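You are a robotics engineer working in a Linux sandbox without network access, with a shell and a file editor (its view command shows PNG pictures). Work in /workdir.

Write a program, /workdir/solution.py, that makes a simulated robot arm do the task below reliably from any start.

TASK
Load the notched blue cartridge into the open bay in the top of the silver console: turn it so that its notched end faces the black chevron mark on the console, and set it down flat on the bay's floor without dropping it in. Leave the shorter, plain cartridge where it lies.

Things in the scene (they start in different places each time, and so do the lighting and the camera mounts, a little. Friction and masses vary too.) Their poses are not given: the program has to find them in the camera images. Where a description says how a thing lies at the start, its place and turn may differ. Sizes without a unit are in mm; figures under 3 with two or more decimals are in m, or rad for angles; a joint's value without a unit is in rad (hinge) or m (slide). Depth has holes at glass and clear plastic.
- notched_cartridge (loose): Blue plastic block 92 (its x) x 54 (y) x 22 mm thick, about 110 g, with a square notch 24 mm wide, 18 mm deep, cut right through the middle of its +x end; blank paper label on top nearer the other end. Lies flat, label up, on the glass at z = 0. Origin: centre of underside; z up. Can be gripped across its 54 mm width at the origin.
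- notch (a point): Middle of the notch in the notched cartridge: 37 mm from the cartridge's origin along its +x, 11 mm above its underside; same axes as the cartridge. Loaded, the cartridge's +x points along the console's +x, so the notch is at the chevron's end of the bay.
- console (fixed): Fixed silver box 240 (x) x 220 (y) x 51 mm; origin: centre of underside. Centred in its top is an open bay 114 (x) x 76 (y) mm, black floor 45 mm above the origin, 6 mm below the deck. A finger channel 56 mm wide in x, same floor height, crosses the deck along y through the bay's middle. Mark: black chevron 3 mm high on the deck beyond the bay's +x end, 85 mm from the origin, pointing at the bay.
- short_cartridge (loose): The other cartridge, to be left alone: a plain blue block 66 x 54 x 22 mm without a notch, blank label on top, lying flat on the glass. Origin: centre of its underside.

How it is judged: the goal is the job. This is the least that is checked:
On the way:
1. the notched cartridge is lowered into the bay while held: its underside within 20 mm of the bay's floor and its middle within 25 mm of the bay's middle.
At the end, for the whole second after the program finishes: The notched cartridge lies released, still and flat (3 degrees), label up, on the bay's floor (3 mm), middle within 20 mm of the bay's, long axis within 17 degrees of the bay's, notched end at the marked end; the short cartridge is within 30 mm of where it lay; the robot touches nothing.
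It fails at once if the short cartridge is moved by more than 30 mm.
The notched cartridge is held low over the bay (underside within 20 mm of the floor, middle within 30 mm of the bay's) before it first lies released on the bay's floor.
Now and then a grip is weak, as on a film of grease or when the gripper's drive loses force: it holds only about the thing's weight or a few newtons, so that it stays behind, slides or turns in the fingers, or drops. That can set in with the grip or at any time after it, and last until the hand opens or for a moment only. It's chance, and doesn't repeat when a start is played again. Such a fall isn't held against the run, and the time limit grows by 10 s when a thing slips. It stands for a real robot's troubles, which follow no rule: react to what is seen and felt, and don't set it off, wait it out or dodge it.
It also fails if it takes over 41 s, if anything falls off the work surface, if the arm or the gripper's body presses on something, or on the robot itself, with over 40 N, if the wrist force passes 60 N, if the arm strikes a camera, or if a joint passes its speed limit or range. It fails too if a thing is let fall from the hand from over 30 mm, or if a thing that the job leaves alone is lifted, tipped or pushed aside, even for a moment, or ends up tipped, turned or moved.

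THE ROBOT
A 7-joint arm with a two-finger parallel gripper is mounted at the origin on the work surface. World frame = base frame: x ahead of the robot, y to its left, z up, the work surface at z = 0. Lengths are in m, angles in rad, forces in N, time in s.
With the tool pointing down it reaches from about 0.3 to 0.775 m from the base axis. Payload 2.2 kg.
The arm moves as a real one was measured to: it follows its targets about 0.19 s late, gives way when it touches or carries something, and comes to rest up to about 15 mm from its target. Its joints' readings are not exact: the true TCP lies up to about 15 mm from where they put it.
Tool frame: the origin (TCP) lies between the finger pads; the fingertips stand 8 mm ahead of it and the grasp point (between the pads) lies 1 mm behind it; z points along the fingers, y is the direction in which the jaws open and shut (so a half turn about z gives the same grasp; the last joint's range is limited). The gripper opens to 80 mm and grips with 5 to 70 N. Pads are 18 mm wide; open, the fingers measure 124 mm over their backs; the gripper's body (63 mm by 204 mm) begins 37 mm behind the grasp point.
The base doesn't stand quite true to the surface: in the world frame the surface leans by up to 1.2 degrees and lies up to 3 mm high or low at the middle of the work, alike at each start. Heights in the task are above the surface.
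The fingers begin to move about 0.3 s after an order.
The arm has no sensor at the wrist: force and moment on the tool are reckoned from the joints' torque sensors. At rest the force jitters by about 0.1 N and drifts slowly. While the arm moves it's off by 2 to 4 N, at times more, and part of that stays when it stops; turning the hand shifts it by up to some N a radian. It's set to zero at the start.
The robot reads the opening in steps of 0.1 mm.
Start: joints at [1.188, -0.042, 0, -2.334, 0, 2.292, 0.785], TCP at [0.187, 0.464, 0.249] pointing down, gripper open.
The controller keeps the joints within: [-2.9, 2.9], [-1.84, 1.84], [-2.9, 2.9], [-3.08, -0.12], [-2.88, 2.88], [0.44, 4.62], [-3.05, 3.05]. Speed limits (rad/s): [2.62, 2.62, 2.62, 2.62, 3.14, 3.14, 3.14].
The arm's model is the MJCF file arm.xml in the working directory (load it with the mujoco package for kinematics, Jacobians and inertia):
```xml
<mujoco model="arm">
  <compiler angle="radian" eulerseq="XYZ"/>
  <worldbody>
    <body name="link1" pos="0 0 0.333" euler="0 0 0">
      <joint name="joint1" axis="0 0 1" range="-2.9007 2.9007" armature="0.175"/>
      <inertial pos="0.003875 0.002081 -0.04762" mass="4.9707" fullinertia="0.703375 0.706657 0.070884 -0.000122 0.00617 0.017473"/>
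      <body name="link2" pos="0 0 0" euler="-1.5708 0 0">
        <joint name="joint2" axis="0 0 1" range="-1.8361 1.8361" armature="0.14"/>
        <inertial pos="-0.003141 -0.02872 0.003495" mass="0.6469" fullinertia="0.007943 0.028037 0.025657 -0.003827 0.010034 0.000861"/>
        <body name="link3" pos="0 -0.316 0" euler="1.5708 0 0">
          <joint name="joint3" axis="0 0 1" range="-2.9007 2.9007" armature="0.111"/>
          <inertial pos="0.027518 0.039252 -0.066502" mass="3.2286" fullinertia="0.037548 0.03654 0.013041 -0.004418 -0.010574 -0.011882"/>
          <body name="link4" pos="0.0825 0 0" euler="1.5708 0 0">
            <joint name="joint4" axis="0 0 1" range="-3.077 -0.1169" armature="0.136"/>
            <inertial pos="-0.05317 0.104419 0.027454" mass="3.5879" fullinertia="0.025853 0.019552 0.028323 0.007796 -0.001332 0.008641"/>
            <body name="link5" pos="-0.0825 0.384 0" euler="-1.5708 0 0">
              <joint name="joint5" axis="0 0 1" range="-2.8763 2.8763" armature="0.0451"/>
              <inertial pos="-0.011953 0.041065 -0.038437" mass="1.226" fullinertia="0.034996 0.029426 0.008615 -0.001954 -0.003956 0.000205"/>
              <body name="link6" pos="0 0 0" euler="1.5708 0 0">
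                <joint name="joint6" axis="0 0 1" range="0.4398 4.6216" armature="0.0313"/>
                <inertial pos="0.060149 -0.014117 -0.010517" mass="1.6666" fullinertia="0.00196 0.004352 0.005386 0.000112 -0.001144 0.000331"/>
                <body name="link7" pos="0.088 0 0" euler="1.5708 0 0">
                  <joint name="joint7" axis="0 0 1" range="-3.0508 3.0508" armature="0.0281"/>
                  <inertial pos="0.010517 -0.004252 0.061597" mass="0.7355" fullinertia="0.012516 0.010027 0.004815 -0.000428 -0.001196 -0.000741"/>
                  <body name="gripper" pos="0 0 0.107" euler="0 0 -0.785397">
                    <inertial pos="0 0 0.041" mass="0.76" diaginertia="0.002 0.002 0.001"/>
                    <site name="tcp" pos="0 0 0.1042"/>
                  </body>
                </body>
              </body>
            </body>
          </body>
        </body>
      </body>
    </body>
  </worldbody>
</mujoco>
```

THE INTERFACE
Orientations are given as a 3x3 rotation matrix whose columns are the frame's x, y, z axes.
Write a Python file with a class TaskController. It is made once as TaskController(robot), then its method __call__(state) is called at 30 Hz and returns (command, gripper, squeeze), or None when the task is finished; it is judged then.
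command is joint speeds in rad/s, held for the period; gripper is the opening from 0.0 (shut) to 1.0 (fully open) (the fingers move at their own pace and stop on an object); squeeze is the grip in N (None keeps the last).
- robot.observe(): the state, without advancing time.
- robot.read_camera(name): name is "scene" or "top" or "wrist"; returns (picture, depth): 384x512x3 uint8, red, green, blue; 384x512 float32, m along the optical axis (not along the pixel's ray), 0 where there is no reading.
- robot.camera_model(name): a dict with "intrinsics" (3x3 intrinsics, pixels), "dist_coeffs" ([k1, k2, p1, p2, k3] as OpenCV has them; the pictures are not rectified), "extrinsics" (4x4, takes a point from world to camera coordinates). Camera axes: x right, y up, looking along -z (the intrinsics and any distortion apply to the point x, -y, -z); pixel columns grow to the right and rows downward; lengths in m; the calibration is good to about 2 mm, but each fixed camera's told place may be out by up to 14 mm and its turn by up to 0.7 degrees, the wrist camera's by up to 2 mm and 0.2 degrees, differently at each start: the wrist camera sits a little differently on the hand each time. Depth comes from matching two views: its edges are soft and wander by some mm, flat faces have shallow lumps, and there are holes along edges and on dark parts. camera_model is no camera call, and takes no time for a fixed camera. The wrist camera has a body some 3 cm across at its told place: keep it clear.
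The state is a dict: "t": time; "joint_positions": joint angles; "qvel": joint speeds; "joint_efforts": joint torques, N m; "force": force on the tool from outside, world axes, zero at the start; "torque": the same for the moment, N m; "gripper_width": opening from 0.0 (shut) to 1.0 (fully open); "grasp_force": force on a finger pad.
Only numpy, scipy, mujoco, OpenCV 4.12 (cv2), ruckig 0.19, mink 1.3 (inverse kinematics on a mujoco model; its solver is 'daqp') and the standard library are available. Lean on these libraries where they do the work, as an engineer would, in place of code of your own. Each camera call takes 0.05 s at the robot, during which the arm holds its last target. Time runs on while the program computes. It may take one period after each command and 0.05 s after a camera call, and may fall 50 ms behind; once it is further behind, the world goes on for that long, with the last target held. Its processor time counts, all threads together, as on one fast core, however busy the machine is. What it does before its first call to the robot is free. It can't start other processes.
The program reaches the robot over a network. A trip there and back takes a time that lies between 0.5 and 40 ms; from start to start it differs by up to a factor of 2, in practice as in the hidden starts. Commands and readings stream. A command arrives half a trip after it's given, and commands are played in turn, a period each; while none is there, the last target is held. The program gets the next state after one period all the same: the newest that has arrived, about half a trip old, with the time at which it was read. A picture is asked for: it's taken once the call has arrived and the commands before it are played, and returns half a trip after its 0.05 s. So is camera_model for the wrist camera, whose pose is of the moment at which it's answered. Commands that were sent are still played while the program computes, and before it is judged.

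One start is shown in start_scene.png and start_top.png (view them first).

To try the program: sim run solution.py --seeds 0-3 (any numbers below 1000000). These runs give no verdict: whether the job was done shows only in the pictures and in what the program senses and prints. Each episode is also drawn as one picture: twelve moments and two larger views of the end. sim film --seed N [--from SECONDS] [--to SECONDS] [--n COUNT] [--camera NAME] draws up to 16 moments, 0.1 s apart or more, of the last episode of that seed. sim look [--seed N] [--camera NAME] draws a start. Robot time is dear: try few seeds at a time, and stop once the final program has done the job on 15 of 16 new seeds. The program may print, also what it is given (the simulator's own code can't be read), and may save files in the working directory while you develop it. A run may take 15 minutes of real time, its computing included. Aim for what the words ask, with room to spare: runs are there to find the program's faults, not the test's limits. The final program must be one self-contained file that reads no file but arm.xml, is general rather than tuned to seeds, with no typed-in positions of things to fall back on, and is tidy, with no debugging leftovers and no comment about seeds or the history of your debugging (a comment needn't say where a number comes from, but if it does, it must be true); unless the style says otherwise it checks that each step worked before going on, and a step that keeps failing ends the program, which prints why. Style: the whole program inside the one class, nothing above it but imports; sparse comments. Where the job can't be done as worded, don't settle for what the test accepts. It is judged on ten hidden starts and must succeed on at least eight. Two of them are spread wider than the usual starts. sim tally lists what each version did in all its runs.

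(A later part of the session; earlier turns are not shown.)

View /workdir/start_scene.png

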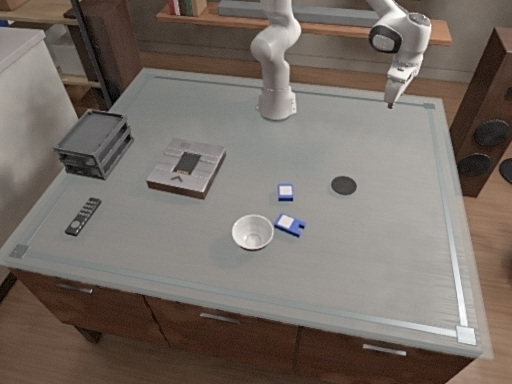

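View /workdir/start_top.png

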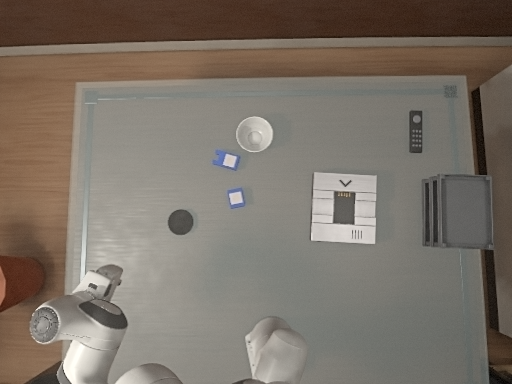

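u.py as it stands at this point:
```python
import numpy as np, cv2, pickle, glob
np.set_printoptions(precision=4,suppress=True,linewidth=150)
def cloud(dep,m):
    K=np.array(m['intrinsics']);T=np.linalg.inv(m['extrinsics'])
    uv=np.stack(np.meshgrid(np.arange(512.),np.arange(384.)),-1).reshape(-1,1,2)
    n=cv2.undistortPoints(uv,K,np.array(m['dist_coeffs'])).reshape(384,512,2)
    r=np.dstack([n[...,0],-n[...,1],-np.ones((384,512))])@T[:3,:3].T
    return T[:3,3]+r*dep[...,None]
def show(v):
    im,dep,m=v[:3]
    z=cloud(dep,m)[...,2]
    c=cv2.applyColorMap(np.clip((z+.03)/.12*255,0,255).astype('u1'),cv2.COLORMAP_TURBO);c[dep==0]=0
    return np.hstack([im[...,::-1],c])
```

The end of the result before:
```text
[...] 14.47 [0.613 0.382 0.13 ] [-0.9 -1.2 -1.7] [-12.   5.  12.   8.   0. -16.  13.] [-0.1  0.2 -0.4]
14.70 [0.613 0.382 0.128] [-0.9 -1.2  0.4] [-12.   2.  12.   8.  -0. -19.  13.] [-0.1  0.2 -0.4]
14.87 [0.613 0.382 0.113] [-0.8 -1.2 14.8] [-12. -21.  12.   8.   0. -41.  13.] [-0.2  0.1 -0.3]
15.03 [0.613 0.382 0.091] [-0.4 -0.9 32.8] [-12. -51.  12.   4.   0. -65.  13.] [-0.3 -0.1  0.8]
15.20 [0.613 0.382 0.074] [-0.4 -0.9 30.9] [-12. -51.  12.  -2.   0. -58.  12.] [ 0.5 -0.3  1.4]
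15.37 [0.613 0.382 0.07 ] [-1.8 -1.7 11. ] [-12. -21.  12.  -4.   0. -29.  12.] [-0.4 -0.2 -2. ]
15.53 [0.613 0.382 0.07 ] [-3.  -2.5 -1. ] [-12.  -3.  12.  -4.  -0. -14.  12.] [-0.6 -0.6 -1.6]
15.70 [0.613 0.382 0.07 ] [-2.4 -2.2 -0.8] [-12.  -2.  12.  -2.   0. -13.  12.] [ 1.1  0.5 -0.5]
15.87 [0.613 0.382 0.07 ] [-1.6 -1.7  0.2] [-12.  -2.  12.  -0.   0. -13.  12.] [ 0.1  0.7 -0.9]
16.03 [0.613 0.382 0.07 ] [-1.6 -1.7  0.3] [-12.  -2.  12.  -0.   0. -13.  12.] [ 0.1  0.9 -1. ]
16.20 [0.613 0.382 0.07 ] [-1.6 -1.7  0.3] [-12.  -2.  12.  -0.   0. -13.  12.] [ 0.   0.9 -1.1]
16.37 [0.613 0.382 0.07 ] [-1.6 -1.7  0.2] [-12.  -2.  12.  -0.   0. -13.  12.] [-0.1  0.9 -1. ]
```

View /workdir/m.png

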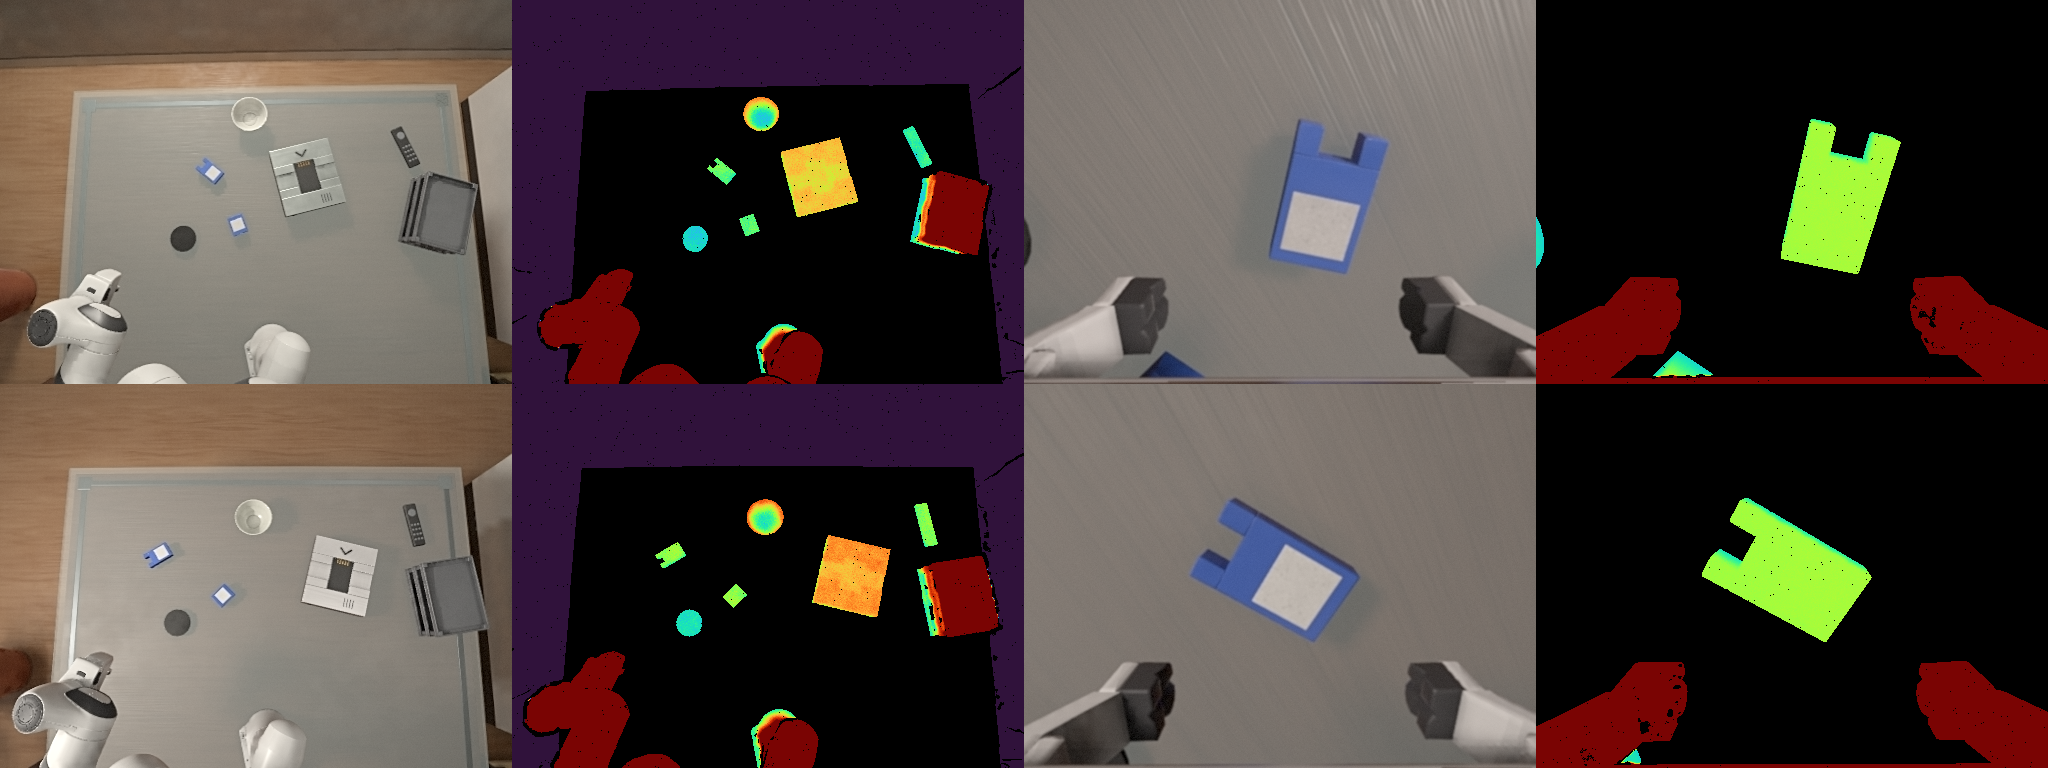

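```bash
cd /workdir; cat > solution.py <<'E'
import itertools

import cv2
import mink
import mujoco
import numpy as np
import ruckig
from scipy.optimize import least_squares
from scipy.spatial.transform import Rotation
from scipy.special import expit


class TaskController:
    """Loads the notched cartridge into the console's bay.

    Poses are 4x4 matrices; the bay's origin is the middle of its floor.
    Steps are generators that yield one joint speed command per period.
    """

    DT = 1 / 30
    LAG = 0.3
    LENGTH, WIDTH, THICK = 0.092, 0.054, 0.022
    NOTCH_X, BALANCE_X = 0.037, -0.0035
    BAY_HALF = (0.057, 0.038)
    DECK_HALF = (0.120, 0.110)
    DECK_Z, BAY_DEPTH, CHANNEL_HALF, MARK_X = 0.051, 0.006, 0.028, 0.085
    MAX_OPENING, SQUEEZE = 0.080, 35.0
    GRIP_Z, LOOK_Z, CLEARANCE, HEADROOM = 0.013, 0.125, 0.007, 0.028
    MAX_TILT = np.radians(38)
    ATTEMPTS = 5

    class Failure(Exception):
        pass

    def __init__(self, robot):
        cv2.setNumThreads(1)
        self.robot = robot
        self.rng = np.random.default_rng(0)
        model = mujoco.MjModel.from_xml_path("arm.xml")
        self.target = mink.Configuration(model)
        self.measured = mink.Configuration(model)
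        self.tool_task = mink.FrameTask("tcp", "site", 1.0, 0.4)
        self.elbow_task = mink.PostureTask(model, [0, 0, 0.01, 0, 0, 0, 0], gain=0.02)
        self.elbow_task.set_target(np.zeros(7))
        self.limits = [
            mink.ConfigurationLimit(model, gain=0.3, min_distance_from_limits=0.06),
            mink.VelocityLimit(model, {f"joint{i}": 1.6 if i < 5 else 2.2 for i in range(1, 8)}),
        ]
        self.planner = ruckig.Ruckig(6, self.DT)
        self.plan = ruckig.InputParameter(6)
        self.plan.synchronization = ruckig.Synchronization.Phase
        self.plan.max_acceleration = [0.9] * 3 + [4.0] * 3
        self.plan.max_jerk = [6.0] * 3 + [25.0] * 3
        self.sample = ruckig.OutputParameter(6)
        self.trim = np.zeros(6)
        self.opening = self.MAX_OPENING
        self.rays = {}
        self.state = self.mount = self.home = self.bay = self.clutter = self.surface_z = None
        self.steps = self.job()

    def __call__(self, state):
        self.state = state
        try:
            return next(self.steps), self.opening / self.MAX_OPENING, self.SQUEEZE
        except StopIteration:
            self.say("the cartridge is loaded")
        except self.Failure as reason:
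            self.say(f"giving up: {reason}")
        return None

    def say(self, text):
        print(f"{self.state['t']:.1f} s: {text}")

    # The job

    def job(self):
        self.target.update(self.state["joint_positions"])
        self.home = self.tool()
        self.plan.current_position = self.coordinates(self.home)
        self.mount = np.linalg.inv(self.robot.camera_model("wrist")["extrinsics"] @ self.home)
        self.bay, self.clutter = self.survey(self.find_console, "console")
        guess = self.survey(self.find_cartridge, "notched cartridge")
        cartridge, around = yield from self.locate(guess, self.LOOK_Z)
        self.surface_z = cartridge[2, 3]
        self.bay[2, 3] += self.surface_z
        for _ in range(self.ATTEMPTS):
            trouble = yield from self.pick(cartridge, around)
            if trouble:
                guess, height = cartridge, self.LOOK_Z
            else:
                trouble = (yield from self.carry()) or (yield from self.set_down())
                guess = self.tool() @ self.pose(roll=np.pi)
                guess[2, 3] = self.bay[2, 3]
                height = self.LOOK_Z + (0.04 if trouble else 0.0)
            yield from self.open_hand()
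            cartridge, around = yield from self.locate(guess, height)
            trouble = trouble or self.misfit(cartridge)
            if not trouble:
                return
            self.say(trouble)
        raise self.Failure(f"{self.ATTEMPTS} attempts failed")

    def survey(self, finder, what):
        for camera in ("top", "top", "scene"):
            found = finder(*self.view(camera))
            if found is not None:
                return found
        raise self.Failure(f"the fixed cameras don't show the {what}")

    def locate(self, guess, height):
        """Returns the cartridge's pose and the points around it, as the wrist camera sees them."""
        for attempt in range(4):
            if attempt == 2:
                yield from self.move(self.home)
                yield from self.settle()
                guess = self.survey(self.find_cartridge, "notched cartridge")
            x, y, z = guess[:3, 3] + [0, 0, height + 0.08 * (attempt % 2)]
            yield from self.rise(z - 0.04)
            yield from self.move(self.pose(x, y, z, self.heading(guess) + self.hand_turn(guess), roll=np.pi))
            yield from self.settle()
            picture, points = self.view("wrist")
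            cartridge = self.find_cartridge(picture, points, close=True)
            if cartridge is not None:
                return cartridge, points
        raise self.Failure("the notched cartridge isn't seen lying label up")

    def pick(self, cartridge, around):
        """Returns what went wrong, if anything; so do carry and set_down."""
        grasp, self.opening = self.choose_grasp(cartridge, around)
        above = grasp @ self.pose(z=-0.035)
        turned = above.copy()
        turned[2, 3] = self.tool()[2, 3]
        if np.any(np.abs(self.error(turned)) > [0.04] * 3 + [0.3] * 3):
            yield from self.move(turned)
        yield from self.move(above, 0.25)
        yield from self.settle(above)
        if np.linalg.norm(self.error(above)[:3]) > 0.006:
            return "the hand didn't get over the cartridge"
        if not (yield from self.move(grasp, 0.08, self.force_guard(12.0))):
            return "the hand met something on the way down"
        yield from self.settle(grasp)
        self.opening = 0.0
        yield from self.wait(2.0, lambda: self.state["grasp_force"] > 0.7 * self.SQUEEZE)
        yield from self.wait(0.15)
        if self.empty():
            return "the fingers didn't close on the cartridge"
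        before = self.find_held(*self.view("wrist"))
        yield from self.move(self.pose(z=0.018) @ grasp, 0.1, self.empty)
        yield from self.wait(self.LAG)
        after = self.find_held(*self.view("wrist"))
        if self.empty():
            return "the cartridge stayed behind"
        if before is None or after is None or self.shifted(before, after) or self.weak():
            guard = self.force_guard(8.0)
            yield from self.move(grasp, 0.05, lambda: guard() or self.empty())
            yield from self.wait(self.LAG)
            return "the grip was weak, so the cartridge was put back"
        return None

    def carry(self):
        start = self.tool()
        turn = self.hand_turn(start @ self.pose(roll=np.pi), held=True)
        # Stop short of the bay, so that the cartridge doesn't hide it from the wrist camera.
        goal = self.bay @ self.pose(yaw=turn, roll=np.pi) @ self.pose(x=-0.035)
        tallest = self.tallest_between(start[:2, 3], goal[:2, 3])
        goal[2, 3] = self.surface_z + tallest + self.HEADROOM + self.GRIP_Z
        yield from self.rise(goal[2, 3], self.empty)
        for _ in range(3):
            yield from self.move(goal, 0.35, self.empty)
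            yield from self.settle()
            if self.empty():
                return "the cartridge slipped out on the way"
            bay = self.fit_bay(self.view("wrist")[1])
            if bay is not None:
                self.bay = bay
                return None
            goal[2, 3] += 0.04
        raise self.Failure("the wrist camera doesn't show the bay")

    def set_down(self):
        lost = "the cartridge slipped out over the console"
        for _ in range(4):
            held = self.find_held(*self.view("wrist"))
            if held is None:
                if (yield from self.wait(0.4, self.empty)):
                    return lost
                continue
            goal = self.seat(held)
            above = self.pose(z=self.BAY_DEPTH + 0.008) @ goal
            yield from self.move(above, 0.15, self.empty)
            if self.empty():
                return lost
            yield from self.settle(above)
            held = self.find_held(*self.view("wrist"))
            if held is None:
                continue
            guard = self.force_guard(6.0)
            pressed = self.pose(z=-0.003) @ self.seat(held)
            yield from self.move(pressed, 0.03, lambda: guard() or self.empty())
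            yield from self.settle()
            held = self.find_held(*self.view("wrist"))
            if held is not None:
                corners = self.corners_in_bay(self.tool() @ held)
                if corners[:, 2].min() < 0.0025 and np.all(np.abs(corners[:, :2]) < self.BAY_HALF):
                    return None
                self.say("the cartridge didn't reach the bay's floor")
                yield from self.rise(above[2, 3], self.empty)
                yield from self.settle()
        raise self.Failure("the cartridge can't be lowered onto the bay's floor")

    def open_hand(self):
        self.opening = max(self.opening, self.WIDTH + 0.014)
        if not (yield from self.wait(2.5, lambda: self.gap() > self.opening - 0.003)):
            raise self.Failure("the hand doesn't open")

    def misfit(self, cartridge):
        corners = self.corners_in_bay(cartridge)
        if cartridge[:3, 0] @ self.bay[:3, 0] < np.cos(np.radians(10)):
            return "the notch doesn't face the mark"
        if np.any(np.abs(corners[:, :2]) > self.BAY_HALF) or np.ptp(corners[:, 2]) > 0.004:
            return "the cartridge doesn't lie flat inside the bay"
        return None

    # Planning

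    def hand_turn(self, cartridge):
        """Of the two like grasps, the one that suits the last joint at both ends of the carry."""
        need = [max(abs(self.last_joint(p @ self.pose(yaw=turn))) for p in (cartridge, self.bay))
                for turn in (0.0, np.pi)]
        return 0.0 if need[0] < max(2.7, need[1]) else np.pi

    def choose_grasp(self, cartridge, points):
        """The plainest grasp and opening that keep fingers and body clear of other things."""
        local = self.into(cartridge, points[::3, ::3].reshape(-1, 3))
        own = np.all(np.abs(local[:, :2]) < [self.LENGTH / 2 + 0.004, self.WIDTH / 2 + 0.004], axis=1)
        local = local[~own & (local[:, 2] > 0.009) & (np.hypot(local[:, 0], local[:, 1]) < 0.15)]
        local = np.unique(np.round(local / 0.002), axis=0) * 0.002
        down = self.pose(yaw=self.hand_turn(cartridge), roll=np.pi)
        options = itertools.product((0, -0.01, 0.01, -0.02, 0.02), (0, 0.004), (0, -0.1, 0.1, -0.18, 0.18),
                                    (0, -0.4, 0.4), (0, 0.01))
        best = (-np.inf, None, None)
        for shift, lift, roll, pitch, narrow in sorted(options, key=lambda o: np.abs(o) @ [100, 150, 15, 8, 40]):
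            grip = self.pose(self.BALANCE_X + shift, 0, self.GRIP_Z + lift, 0, pitch, roll) @ down
            if -(cartridge @ grip)[2, 2] < np.cos(self.MAX_TILT):
                continue
            opening = self.WIDTH + 0.022 - narrow
            x, y, z = self.into(grip, local).T
            fingers = np.max([np.abs(x) - 0.011, np.abs(y) - opening / 2 - 0.02, z - 0.008], axis=0)
            body = np.max([np.abs(x) - 0.032, np.abs(y) - 0.102, z + 0.038], axis=0)
            gaps = np.append(np.minimum(fingers, body), [self.CLEARANCE] * 3)
            room = np.partition(gaps, 2)[2]
            if room > best[0] + 0.001:
                best = (room, cartridge @ grip, opening)
            if room >= self.CLEARANCE:
                break
        if best[0] < 0:
            raise self.Failure("there is no room to grip the cartridge")
        return best[1:]

    def tallest_between(self, start, end):
        way = end - start
        offsets = self.clutter[:, :2] - start
        along = np.clip(offsets @ way / max(way @ way, 1e-9), 0, 1)
        near = np.linalg.norm(offsets - along[:, None] * way, axis=1) < 0.085
        return self.clutter[near, 2].max(initial=self.DECK_Z)

    def seat(self, held):
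        """The tool pose that lays the held cartridge on the middle of the bay's floor."""
        tool = self.bay @ np.linalg.inv(held)
        yaw, pitch, roll = self.coordinates(tool)[3:]
        tool = self.pose(0, 0, 0, yaw, np.clip(pitch, -self.MAX_TILT, self.MAX_TILT), roll + np.pi)
        tool[:3, 3] = self.bay[:3, 3] - (tool @ held)[:3, 3]
        tool[2, 3] -= self.corners_in_bay(tool @ held)[:, 2].min()
        return tool

    def corners_in_bay(self, cartridge):
        corners = np.array(list(itertools.product((-0.5, 0.5), (-0.5, 0.5), (0,)))) * [self.LENGTH, self.WIDTH, 0]
        return self.into(self.bay, corners @ cartridge[:3, :3].T + cartridge[:3, 3])

    # Seeing

    def view(self, camera):
        """A picture and each pixel's world point, NaN where there is none or the hand is seen."""
        picture, depth = self.robot.read_camera(camera)
        model = self.robot.camera_model(camera)
        if camera not in self.rays:
            pixels = np.indices(depth.shape, dtype=np.float32)[::-1].reshape(2, -1).T.copy()
            flat = cv2.undistortPoints(pixels[:, None], np.array(model["intrinsics"]), np.array(model["dist_coeffs"]))
            self.rays[camera] = np.c_[flat[:, 0] * [1, -1], -np.ones(len(flat))]
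        place = np.linalg.inv(model["extrinsics"])
        seen = self.rays[camera] * depth.reshape(-1, 1)
        blind = depth <= 0
        if camera == "wrist":
            x, y, z = self.mount[:3, :3] @ seen.T + self.mount[:3, 3:]
            fingers = (np.abs(x) < 0.016) & (np.abs(np.abs(y) - self.gap() / 2 - 0.017) < 0.014) & (z < 0.01)
            body = (np.abs(x) < 0.04) & (np.abs(y) < 0.11) & (z < -0.033)
            hand = (fingers | body).reshape(depth.shape) & ~blind
            blind |= cv2.dilate(hand.astype(np.uint8), np.ones((9, 9 if self.opening == 0 else 41), np.uint8)) > 0
        points = (seen @ place[:3, :3].T + place[:3, 3]).reshape(*depth.shape, 3)
        points[blind] = np.nan
        return picture, points

    def find_console(self, picture, points):
        """The bay's rough pose and the scene's points, with heights taken from the surface."""
        cell, size = 0.004, 500
        known = np.all(np.abs(points[..., :2]) < cell * (size / 2 - 1), axis=2)
        points, grey = points[known], picture[known].mean(axis=1)
        level = np.abs(points[:, 2] - self.DECK_Z) < 0.025
        grid = np.zeros((size, size), np.uint8)
        grid[tuple(np.round(points[level, :2] / cell + size / 2).astype(int).T)] = 1
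        grid = self.filled(cv2.morphologyEx(grid, cv2.MORPH_CLOSE, np.ones((3, 3), np.uint8)))
        inset = cv2.distanceTransform(grid, cv2.DIST_L2, 5) * cell
        if abs(inset.max() - self.DECK_HALF[1]) > 0.02:
            return None
        middle = (np.argwhere(inset > inset.max() - 0.02).mean(axis=0) - size / 2) * cell
        deck = level & (np.linalg.norm(points[:, :2] - middle, axis=1) < self.DECK_HALF[1] - 0.005)
        offsets, shade = points[deck, :2] - middle, grey[deck] / np.median(grey[deck])

        def along(yaw):
            return offsets @ [np.cos(yaw), np.sin(yaw)], offsets @ [-np.sin(yaw), np.cos(yaw)]

        def bay_shade(yaw):
            return shade[np.all(np.abs(along(yaw)).T < self.BAY_HALF, axis=1)].mean()

        yaw = min(np.radians(np.arange(0, 180, 2)), key=bay_shade)
        x, y = along(yaw)
        ahead, behind = (np.percentile(shade[np.hypot(x - end, y) < 0.022], 15) for end in (self.MARK_X, -self.MARK_X))
        if bay_shade(yaw) > 0.85 or abs(ahead - behind) < 0.12:
            return None
        points[:, 2] += self.DECK_Z - np.median(points[deck, 2])
        return self.pose(*middle, self.DECK_Z - self.BAY_DEPTH, yaw + np.pi * (ahead > behind)), points[points[:, 2] < 0.2]

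    def fit_bay(self, points):
        """Fits the cross-shaped recess of bay and finger channel to the wrist camera's depth."""
        local = self.into(self.bay, points[::4, ::4].reshape(-1, 3))
        inside = np.all(np.abs(local[:, :2]) < np.subtract(self.DECK_HALF, 0.015), axis=1)
        local = local[inside & (np.abs(local[:, 2] - self.BAY_DEPTH) < 0.025)]
        if len(local) < 500:
            return None
        level = np.median(local[:, 2])
        local = self.rng.permutation(local[np.abs(local[:, 2] - level) < 0.011])[:2500]

        def misses(values, blur):
            x, y, z = self.into(self.pose(*values), local).T
            outside = np.maximum(np.abs(x) - self.BAY_HALF[0], np.abs(y) - self.BAY_HALF[1])
            return z - self.BAY_DEPTH * expit(np.minimum(outside, np.abs(x) - self.CHANNEL_HALF) / blur)

        values = [0, 0, level - self.BAY_DEPTH / 2, 0, 0, 0]
        for blur in (0.008, 0.001):
            values = least_squares(misses, values, args=(blur,), loss="soft_l1", f_scale=0.001,
                                   x_scale=[0.01] * 3 + [0.1] * 3, ftol=1e-4, max_nfev=20).x
        x, y, z = self.into(self.pose(*values), local).T
        good = np.abs(misses(values, 0.001)) < 0.002
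        bay_end = good & (np.abs(x) > self.CHANNEL_HALF) & (z < self.BAY_DEPTH / 2)
        if good.mean() < 0.88 or bay_end.sum() < 50:
            return None
        return self.bay @ self.pose(*values)

    def blue_faces(self, picture, points, close):
        """Yields each blue thing's upper face: its plane's pose, its points in it, and which are blue."""
        blue = cv2.inRange(cv2.cvtColor(picture, cv2.COLOR_RGB2HSV), (100, 70, 25), (130, 255, 255)) > 0
        blue &= np.abs(points[..., 2] - 0.1) < 0.13
        count, labels, stats, _ = cv2.connectedComponentsWithStats(blue.astype(np.uint8))
        band = 0.002 if close else 0.009
        for index in sorted(range(1, count), key=lambda i: -stats[i, cv2.CC_STAT_AREA]):
            if stats[index, cv2.CC_STAT_AREA] < (400 if close else 30):
                return
            patch = labels == index
            plane = self.main_plane(points[patch]) if close else self.pose(*np.median(points[patch], axis=0))
            if plane is None:
                continue
            flat = np.abs(points @ plane[:3, 2] - plane[:3, 3] @ plane[:3, 2]) < band
            solid = cv2.morphologyEx(self.filled(flat), cv2.MORPH_OPEN, np.ones((5, 5) if close else (1, 1), np.uint8))
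            parts = cv2.connectedComponents(solid, connectivity=4)[1]
            face = flat & (parts == 1 + np.argmax(np.bincount(parts[patch], minlength=2)[1:]))
            if face.sum() < 50:
                continue
            if close:
                plane = self.plane_through(points[face])
            yield plane, self.into(plane, points[face]), blue[face]

    def find_cartridge(self, picture, points, close=False):
        for plane, face, blue in self.blue_faces(picture, points, close):
            middle, size, angle = cv2.minAreaRect(face[:, :2].astype(np.float32))
            if np.abs(np.sort(size) - [self.WIDTH, self.LENGTH]).max() > (0.006 if close else 0.013):
                continue
            top = self.pose(*middle, 0, np.radians(angle + 90 * (size[0] < size[1])))
            x, y, _ = self.into(top, face).T
            if blue.mean() > 0.85:
                continue
            if close:
                ahead, behind = (np.sum(np.hypot(x - end, y) < 0.008) for end in (self.NOTCH_X, -self.NOTCH_X))
                if min(ahead, behind) > 0.4 * max(ahead, behind):
                    continue
                backwards = ahead > behind
            else:
                backwards = x[~blue].mean() > x[blue].mean()
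            return plane @ top @ self.pose(z=-self.THICK, yaw=np.pi * backwards)
        return None

    def find_held(self, picture, points):
        """The cartridge's pose in the tool frame; the pads leave it free only to slide and pitch."""
        if self.empty():
            return None
        for plane, face, _ in self.blue_faces(picture, points, close=True):
            plane = np.linalg.inv(self.seen_from) @ plane
            face = face @ plane[:3, :3].T + plane[:3, 3]
            top = self.pose(plane[0, 3], 0, plane[2, 3], pitch=np.arctan2(-plane[0, 2], -plane[2, 2]), roll=np.pi)
            x, y, _ = self.into(top, face).T
            right, left = np.percentile(y, [0.5, 99.5])
            if abs(left - right - self.WIDTH) < 0.008 and abs(self.into(top, np.zeros(3))[2]) < 0.03:
                end = np.percentile(x, 99.7)
                return top @ self.pose(end - self.LENGTH / 2, (left + right) / 2, -self.THICK, self.turn)
        return None

    def main_plane(self, points):
        points = self.rng.permutation(points)[:500]
        a, b, c = self.rng.choice(points, (3, 80))
        normals = np.cross(b - a, c - a)
        normals /= np.linalg.norm(normals, axis=1, keepdims=True) + 1e-12
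        on = (np.abs(points @ normals.T - np.sum(a * normals, axis=1)) < 0.0015) & (np.abs(normals[:, 2]) > 0.5)
        points = points[on[:, np.argmax(on.sum(axis=0))]]
        return self.plane_through(points) if len(points) > 50 else None

    def plane_through(self, points):
        normal = np.linalg.eigh(np.cov(points.T))[1][:, 0]
        x, y, z = normal * np.sign(normal[2])
        return self.pose(*points.mean(axis=0), 0, np.arctan2(x, z), -np.arcsin(y))

    @staticmethod
    def filled(mask):
        mask = mask.astype(np.uint8)
        outlines = cv2.findContours(mask, cv2.RETR_EXTERNAL, cv2.CHAIN_APPROX_SIMPLE)[0]
        return cv2.drawContours(mask, outlines, -1, 1, cv2.FILLED)

    # Feeling

    def gap(self):
        return self.state["gripper_width"] * self.MAX_OPENING

    def empty(self):
        return self.gap() < self.WIDTH - 0.008

    def weak(self):
        return self.state["grasp_force"] < 0.3 * self.SQUEEZE

    def force_guard(self, limit):
        start = self.state["force"][2]
        return lambda: self.state["force"][2] - start > limit

    @staticmethod
    def shifted(before, after):
        change = np.linalg.inv(before) @ after
        return np.linalg.norm(change[:3, 3]) > 0.0025 or change[2, 2] < np.cos(np.radians(5))

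    # Moving

    def move(self, goal, speed=0.45, stop=None, blend=0.0):
        """Heads for goal, leaving the last blend seconds to the next move; False if stop() cut it short."""
        self.plan.target_position = self.coordinates(goal) + self.trim
        self.plan.max_velocity = [speed] * 3 + [1.4, 0.8, 0.8]
        while not (stop and stop()):
            yield self.advance()
            if self.sample.time >= self.sample.trajectory.duration - blend:
                return True
        self.plan.control_interface = ruckig.ControlInterface.Velocity
        while np.abs(self.plan.current_velocity).max() > 1e-6:
            yield self.advance()
        self.plan.control_interface = ruckig.ControlInterface.Position
        self.plan.target_position = self.plan.current_position
        return False

    def rise(self, height, stop=None):
        x, y, z, yaw, pitch, roll = self.plan.current_position - self.trim
        if z < height:
            yield from self.move(self.pose(x, y, height, yaw, pitch, roll + np.pi), 0.25, stop, blend=0.15)

    def settle(self, goal=None):
        """Waits for the arm to rest; given a goal, trims away the offset at which it rests."""
        yield from self.wait(self.LAG)
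        for _ in range(round(1.0 / self.DT)):
            error = np.zeros(6) if goal is None else self.error(goal)
            off = np.abs(error) > [0.0015] * 3 + [0.015] * 3
            if off.any():
                bound = np.array([0.02] * 3 + [0.06] * 3)
                self.trim = np.clip(self.trim + 2.0 * self.DT * error * off, -bound, bound)
                self.plan.target_position = self.coordinates(goal) + self.trim
            elif np.abs(self.state["qvel"]).max() < 0.025:
                return
            yield self.advance()

    def wait(self, seconds, until=None):
        for _ in range(round(seconds / self.DT)):
            if until and until():
                return True
            yield self.advance()
        return False

    def advance(self):
        self.planner.update(self.plan, self.sample)
        self.sample.pass_to_input(self.plan)
        goal = self.pose(*self.sample.new_position) @ self.pose(roll=np.pi)
        self.tool_task.set_target(mink.SE3.from_matrix(goal))
        speeds = mink.solve_ik(self.target, [self.tool_task, self.elbow_task], self.DT, "daqp",
                               damping=3e-4, limits=self.limits)
        self.target.integrate_inplace(speeds, self.DT)
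        return speeds

    # Geometry

    def tool(self):
        self.measured.update(self.state["joint_positions"])
        return self.measured.get_transform_frame_to_world("tcp", "site").as_matrix()

    def error(self, goal):
        error = self.coordinates(goal) - self.coordinates(self.tool())
        error[3:] = self.wrap(error[3:])
        return error

    def coordinates(self, tool):
        """Place, yaw, pitch and roll from pointing down, with the yaw wound as the last joint needs it."""
        _, pitch, roll = Rotation.from_matrix(tool[:3, :3] * [1, -1, -1]).as_euler("ZYX")
        return np.r_[tool[:3, 3], self.neutral_yaw(tool) - self.last_joint(tool), pitch, roll]

    def last_joint(self, tool):
        return self.wrap(self.neutral_yaw(tool) - self.heading(tool))

    @staticmethod
    def neutral_yaw(tool):
        return np.arctan2(tool[1, 3], tool[0, 3]) + np.pi / 4

    @staticmethod
    def heading(pose):
        return np.arctan2(pose[1, 0], pose[0, 0])

    @staticmethod
    def wrap(angle):
        return (angle + np.pi) % (2 * np.pi) - np.pi

    @staticmethod
    def pose(x=0.0, y=0.0, z=0.0, yaw=0.0, pitch=0.0, roll=0.0):
        pose = np.eye(4)
        pose[:3, :3] = Rotation.from_euler("ZYX", [yaw, pitch, roll]).as_matrix()
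        pose[:3, 3] = x, y, z
        return pose

    @staticmethod
    def into(pose, points):
        return (points - pose[:3, 3]) @ pose[:3, :3]
E
python - <<'E'
s=open('solution.py').read()
def R(a,b):
    global s
    assert s.count(a)==1,a
    s=s.replace(a,b)
R("""        turn = self.hand_turn(start @ self.pose(roll=np.pi), held=True)
""","")
R("self.bay @ self.pose(yaw=turn, roll","self.bay @ self.pose(yaw=self.turn, roll")
R("self.pose(yaw=self.hand_turn(cartridge), roll=np.pi)","self.pose(yaw=self.turn, roll=np.pi)")
R("""        grasp, self.opening = self.choose""","""        self.turn = self.hand_turn(cartridge)
        grasp, self.opening = self.choose""")
R("""        self.state = self.mount = self.home = self.bay = self.clutter = self.surface_z = None
""","""        self.state = self.home = self.mount = self.seen_from = None
        self.bay = self.clutter = self.surface_z = self.turn = None
""")
R("""        if camera == "wrist":
""","""        if camera == "wrist":
            self.seen_from = place @ np.linalg.inv(self.mount)
""")
open('solution.py','w').write(s)
E
cat > off.py <<'E'
from u import *
import time
from solution import TaskController as T
class Rb:
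    def read_camera(s,n): return s.v[:2]
    def camera_model(s,n): return s.v[2]
def P(p): return None if p is None else np.r_[p[:3,3]*1000,np.degrees(T.heading(p)),np.degrees(p[:2,2])].round(1)
if __name__=='__main__':
  for f in sorted(glob.glob('d/p1*')+glob.glob('d/start*')):
    o=pickle.load(open(f,'rb'));r=Rb();c=T(r);print(f)
    for k in('scene','top'):
        r.v=o[k];t=time.process_time();v=c.view(k);t1=time.process_time();b=c.find_console(*v);t2=time.process_time();print(k,P(b and b[0]),P(c.find_cartridge(*v)),t1-t,t2-t1,time.process_time()-t2)
    if 'con0' not in o: continue
    c.bay=b[0];c.bay[2,3]+=.009;c.turn=0
    for k in ['con0','con1','con2','car0','car1','car2']:
        r.v=o[k];c.state=o[k][3];c.mount=np.linalg.inv(o[k][2]['extrinsics']@c.tool())
        t=time.process_time();v=c.view('wrist');t1=time.process_time()
        p=c.fit_bay(v[1]) if 'con' in k else c.find_cartridge(*v,close=True)
        print(k,P(p),t1-t,time.process_time()-t1)
        if 'car' in k: g,w=c.choose_grasp(p,v[1]);print('   ',P(np.linalg.inv(p)@g),w)
E
OMP_NUM_THREADS=1 OPENBLAS_NUM_THREADS=1 python off.py
```

```text
d/p1_1799187865057.pkl
scene [ 588.4 -139.9   45.    14.     0.     0. ] [619.9 212.2 -17.1  48.2   0.    0. ] 0.05187241999999992 0.028527140999999978 0.009176879000000082
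top [ 568.4 -117.4   45.    14.     0.     0. ] [601.6 230.5   0.7  49.6   0.    0. ] 0.048636567999999936 0.01747681000000001 0.008182817000000009
con0 [ 584.4 -139.4   55.5   13.5   -1.1    0.8] 0.05063770599999984 0.032378554000000115
con1 [ 584.8 -138.    55.2   13.4   -1.1    0.7] 0.014002560999999858 0.03196339100000012
con2 [ 585.  -137.5   54.9   13.9   -1.     0.7] 0.012226807000000006 0.03479633999999998
car0 [618.7 214.6   9.2  50.3  -1.1   0.6] 0.01407239799999993 0.011838900000000097
    [-3.5  0.  13.   0.  22.3 -0. ] 0.076
car1 [618.4 215.1   9.   50.   -1.    0.5] 0.01520507400000004 0.010927955999999961
    [ -3.5   0.   13.   -0.  -22.3  -0. ] 0.076
car2 [618.1 215.5   8.8  50.2  -0.9   0.4] 0.014904065000000077 0.015813238000000007
    [  6.5   0.   13.    0.  -22.3  -0. ] 0.076
d/p1_1799187867276.pkl
scene [ 513.5 -246.3   45.   -16.     0.     0. ] [593.6 392.    6.2 118.5   0.    0. ] 0.043722767999999856 0.02340075400000008 0.008502285999999915
top [ 527.3 -249.6   45.   -12.     0.     0. ] [614.2 385.7   3.4 119.9   0.    0. ] 0.043016374000000024 0.018317455000000038 0.005890385999999914
con0 [ 526.3 -257.    54.8  -13.3   -1.     0.8] 0.05035789300000015 0.027281885999999922
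con1 [ 526.8 -256.6   54.8  -12.9   -1.     0.7] 0.015770947000000035 0.023786813999999934
con2 [ 526.9 -256.1   54.8  -13.2   -1.     0.7] 0.01311376700000011 0.02617818500000002
car0 [608.7 389.6   8.3 121.6  -0.9   0.5] 0.016906859999999968 0.011052563000000015
    [-3.5  0.  13.  -0.   0.  -0. ] 0.076
car1 [608.6 390.    8.4 121.9  -1.    0.3] 0.017865240999999976 0.013633917000000162
    [-3.5  0.  13.  -0.   0.  -0. ] 0.076
car2 [608.5 390.4   8.5 121.9  -1.    0.3] 0.014278637000000094 0.017457668000000037
    [-3.5  0.  13.   0.   0.  -0. ] 0.076
d/start_1799187779395.pkl
scene [ 439.7 -116.9   45.     4.     0.     0. ] [492.7 128.8 -13.3  90.5   0.    0. ] 0.04243248699999991 0.021784302000000144 0.008498070999999996
top [ 422.2 -117.5   45.     8.     0.     0. ] [473.7 127.7   1.8  91.5   0.    0. ] 0.03711559700000011 0.017228511999999974 0.008241151999999863
d/start_1799187779470.pkl
scene [ 623.8 -300.    45.    -6.     0.     0. ] [541.8 236.1  -2.2  77.5   0.    0. ] 0.039680554999999895 0.022110770000000057 0.007973108000000062
top [ 637.5 -310.8   45.    -8.     0.     0. ] [545.7 225.8  -7.   78.5   0.    0. ] 0.03835626600000008 0.017359120999999922 0.007866689000000093
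```

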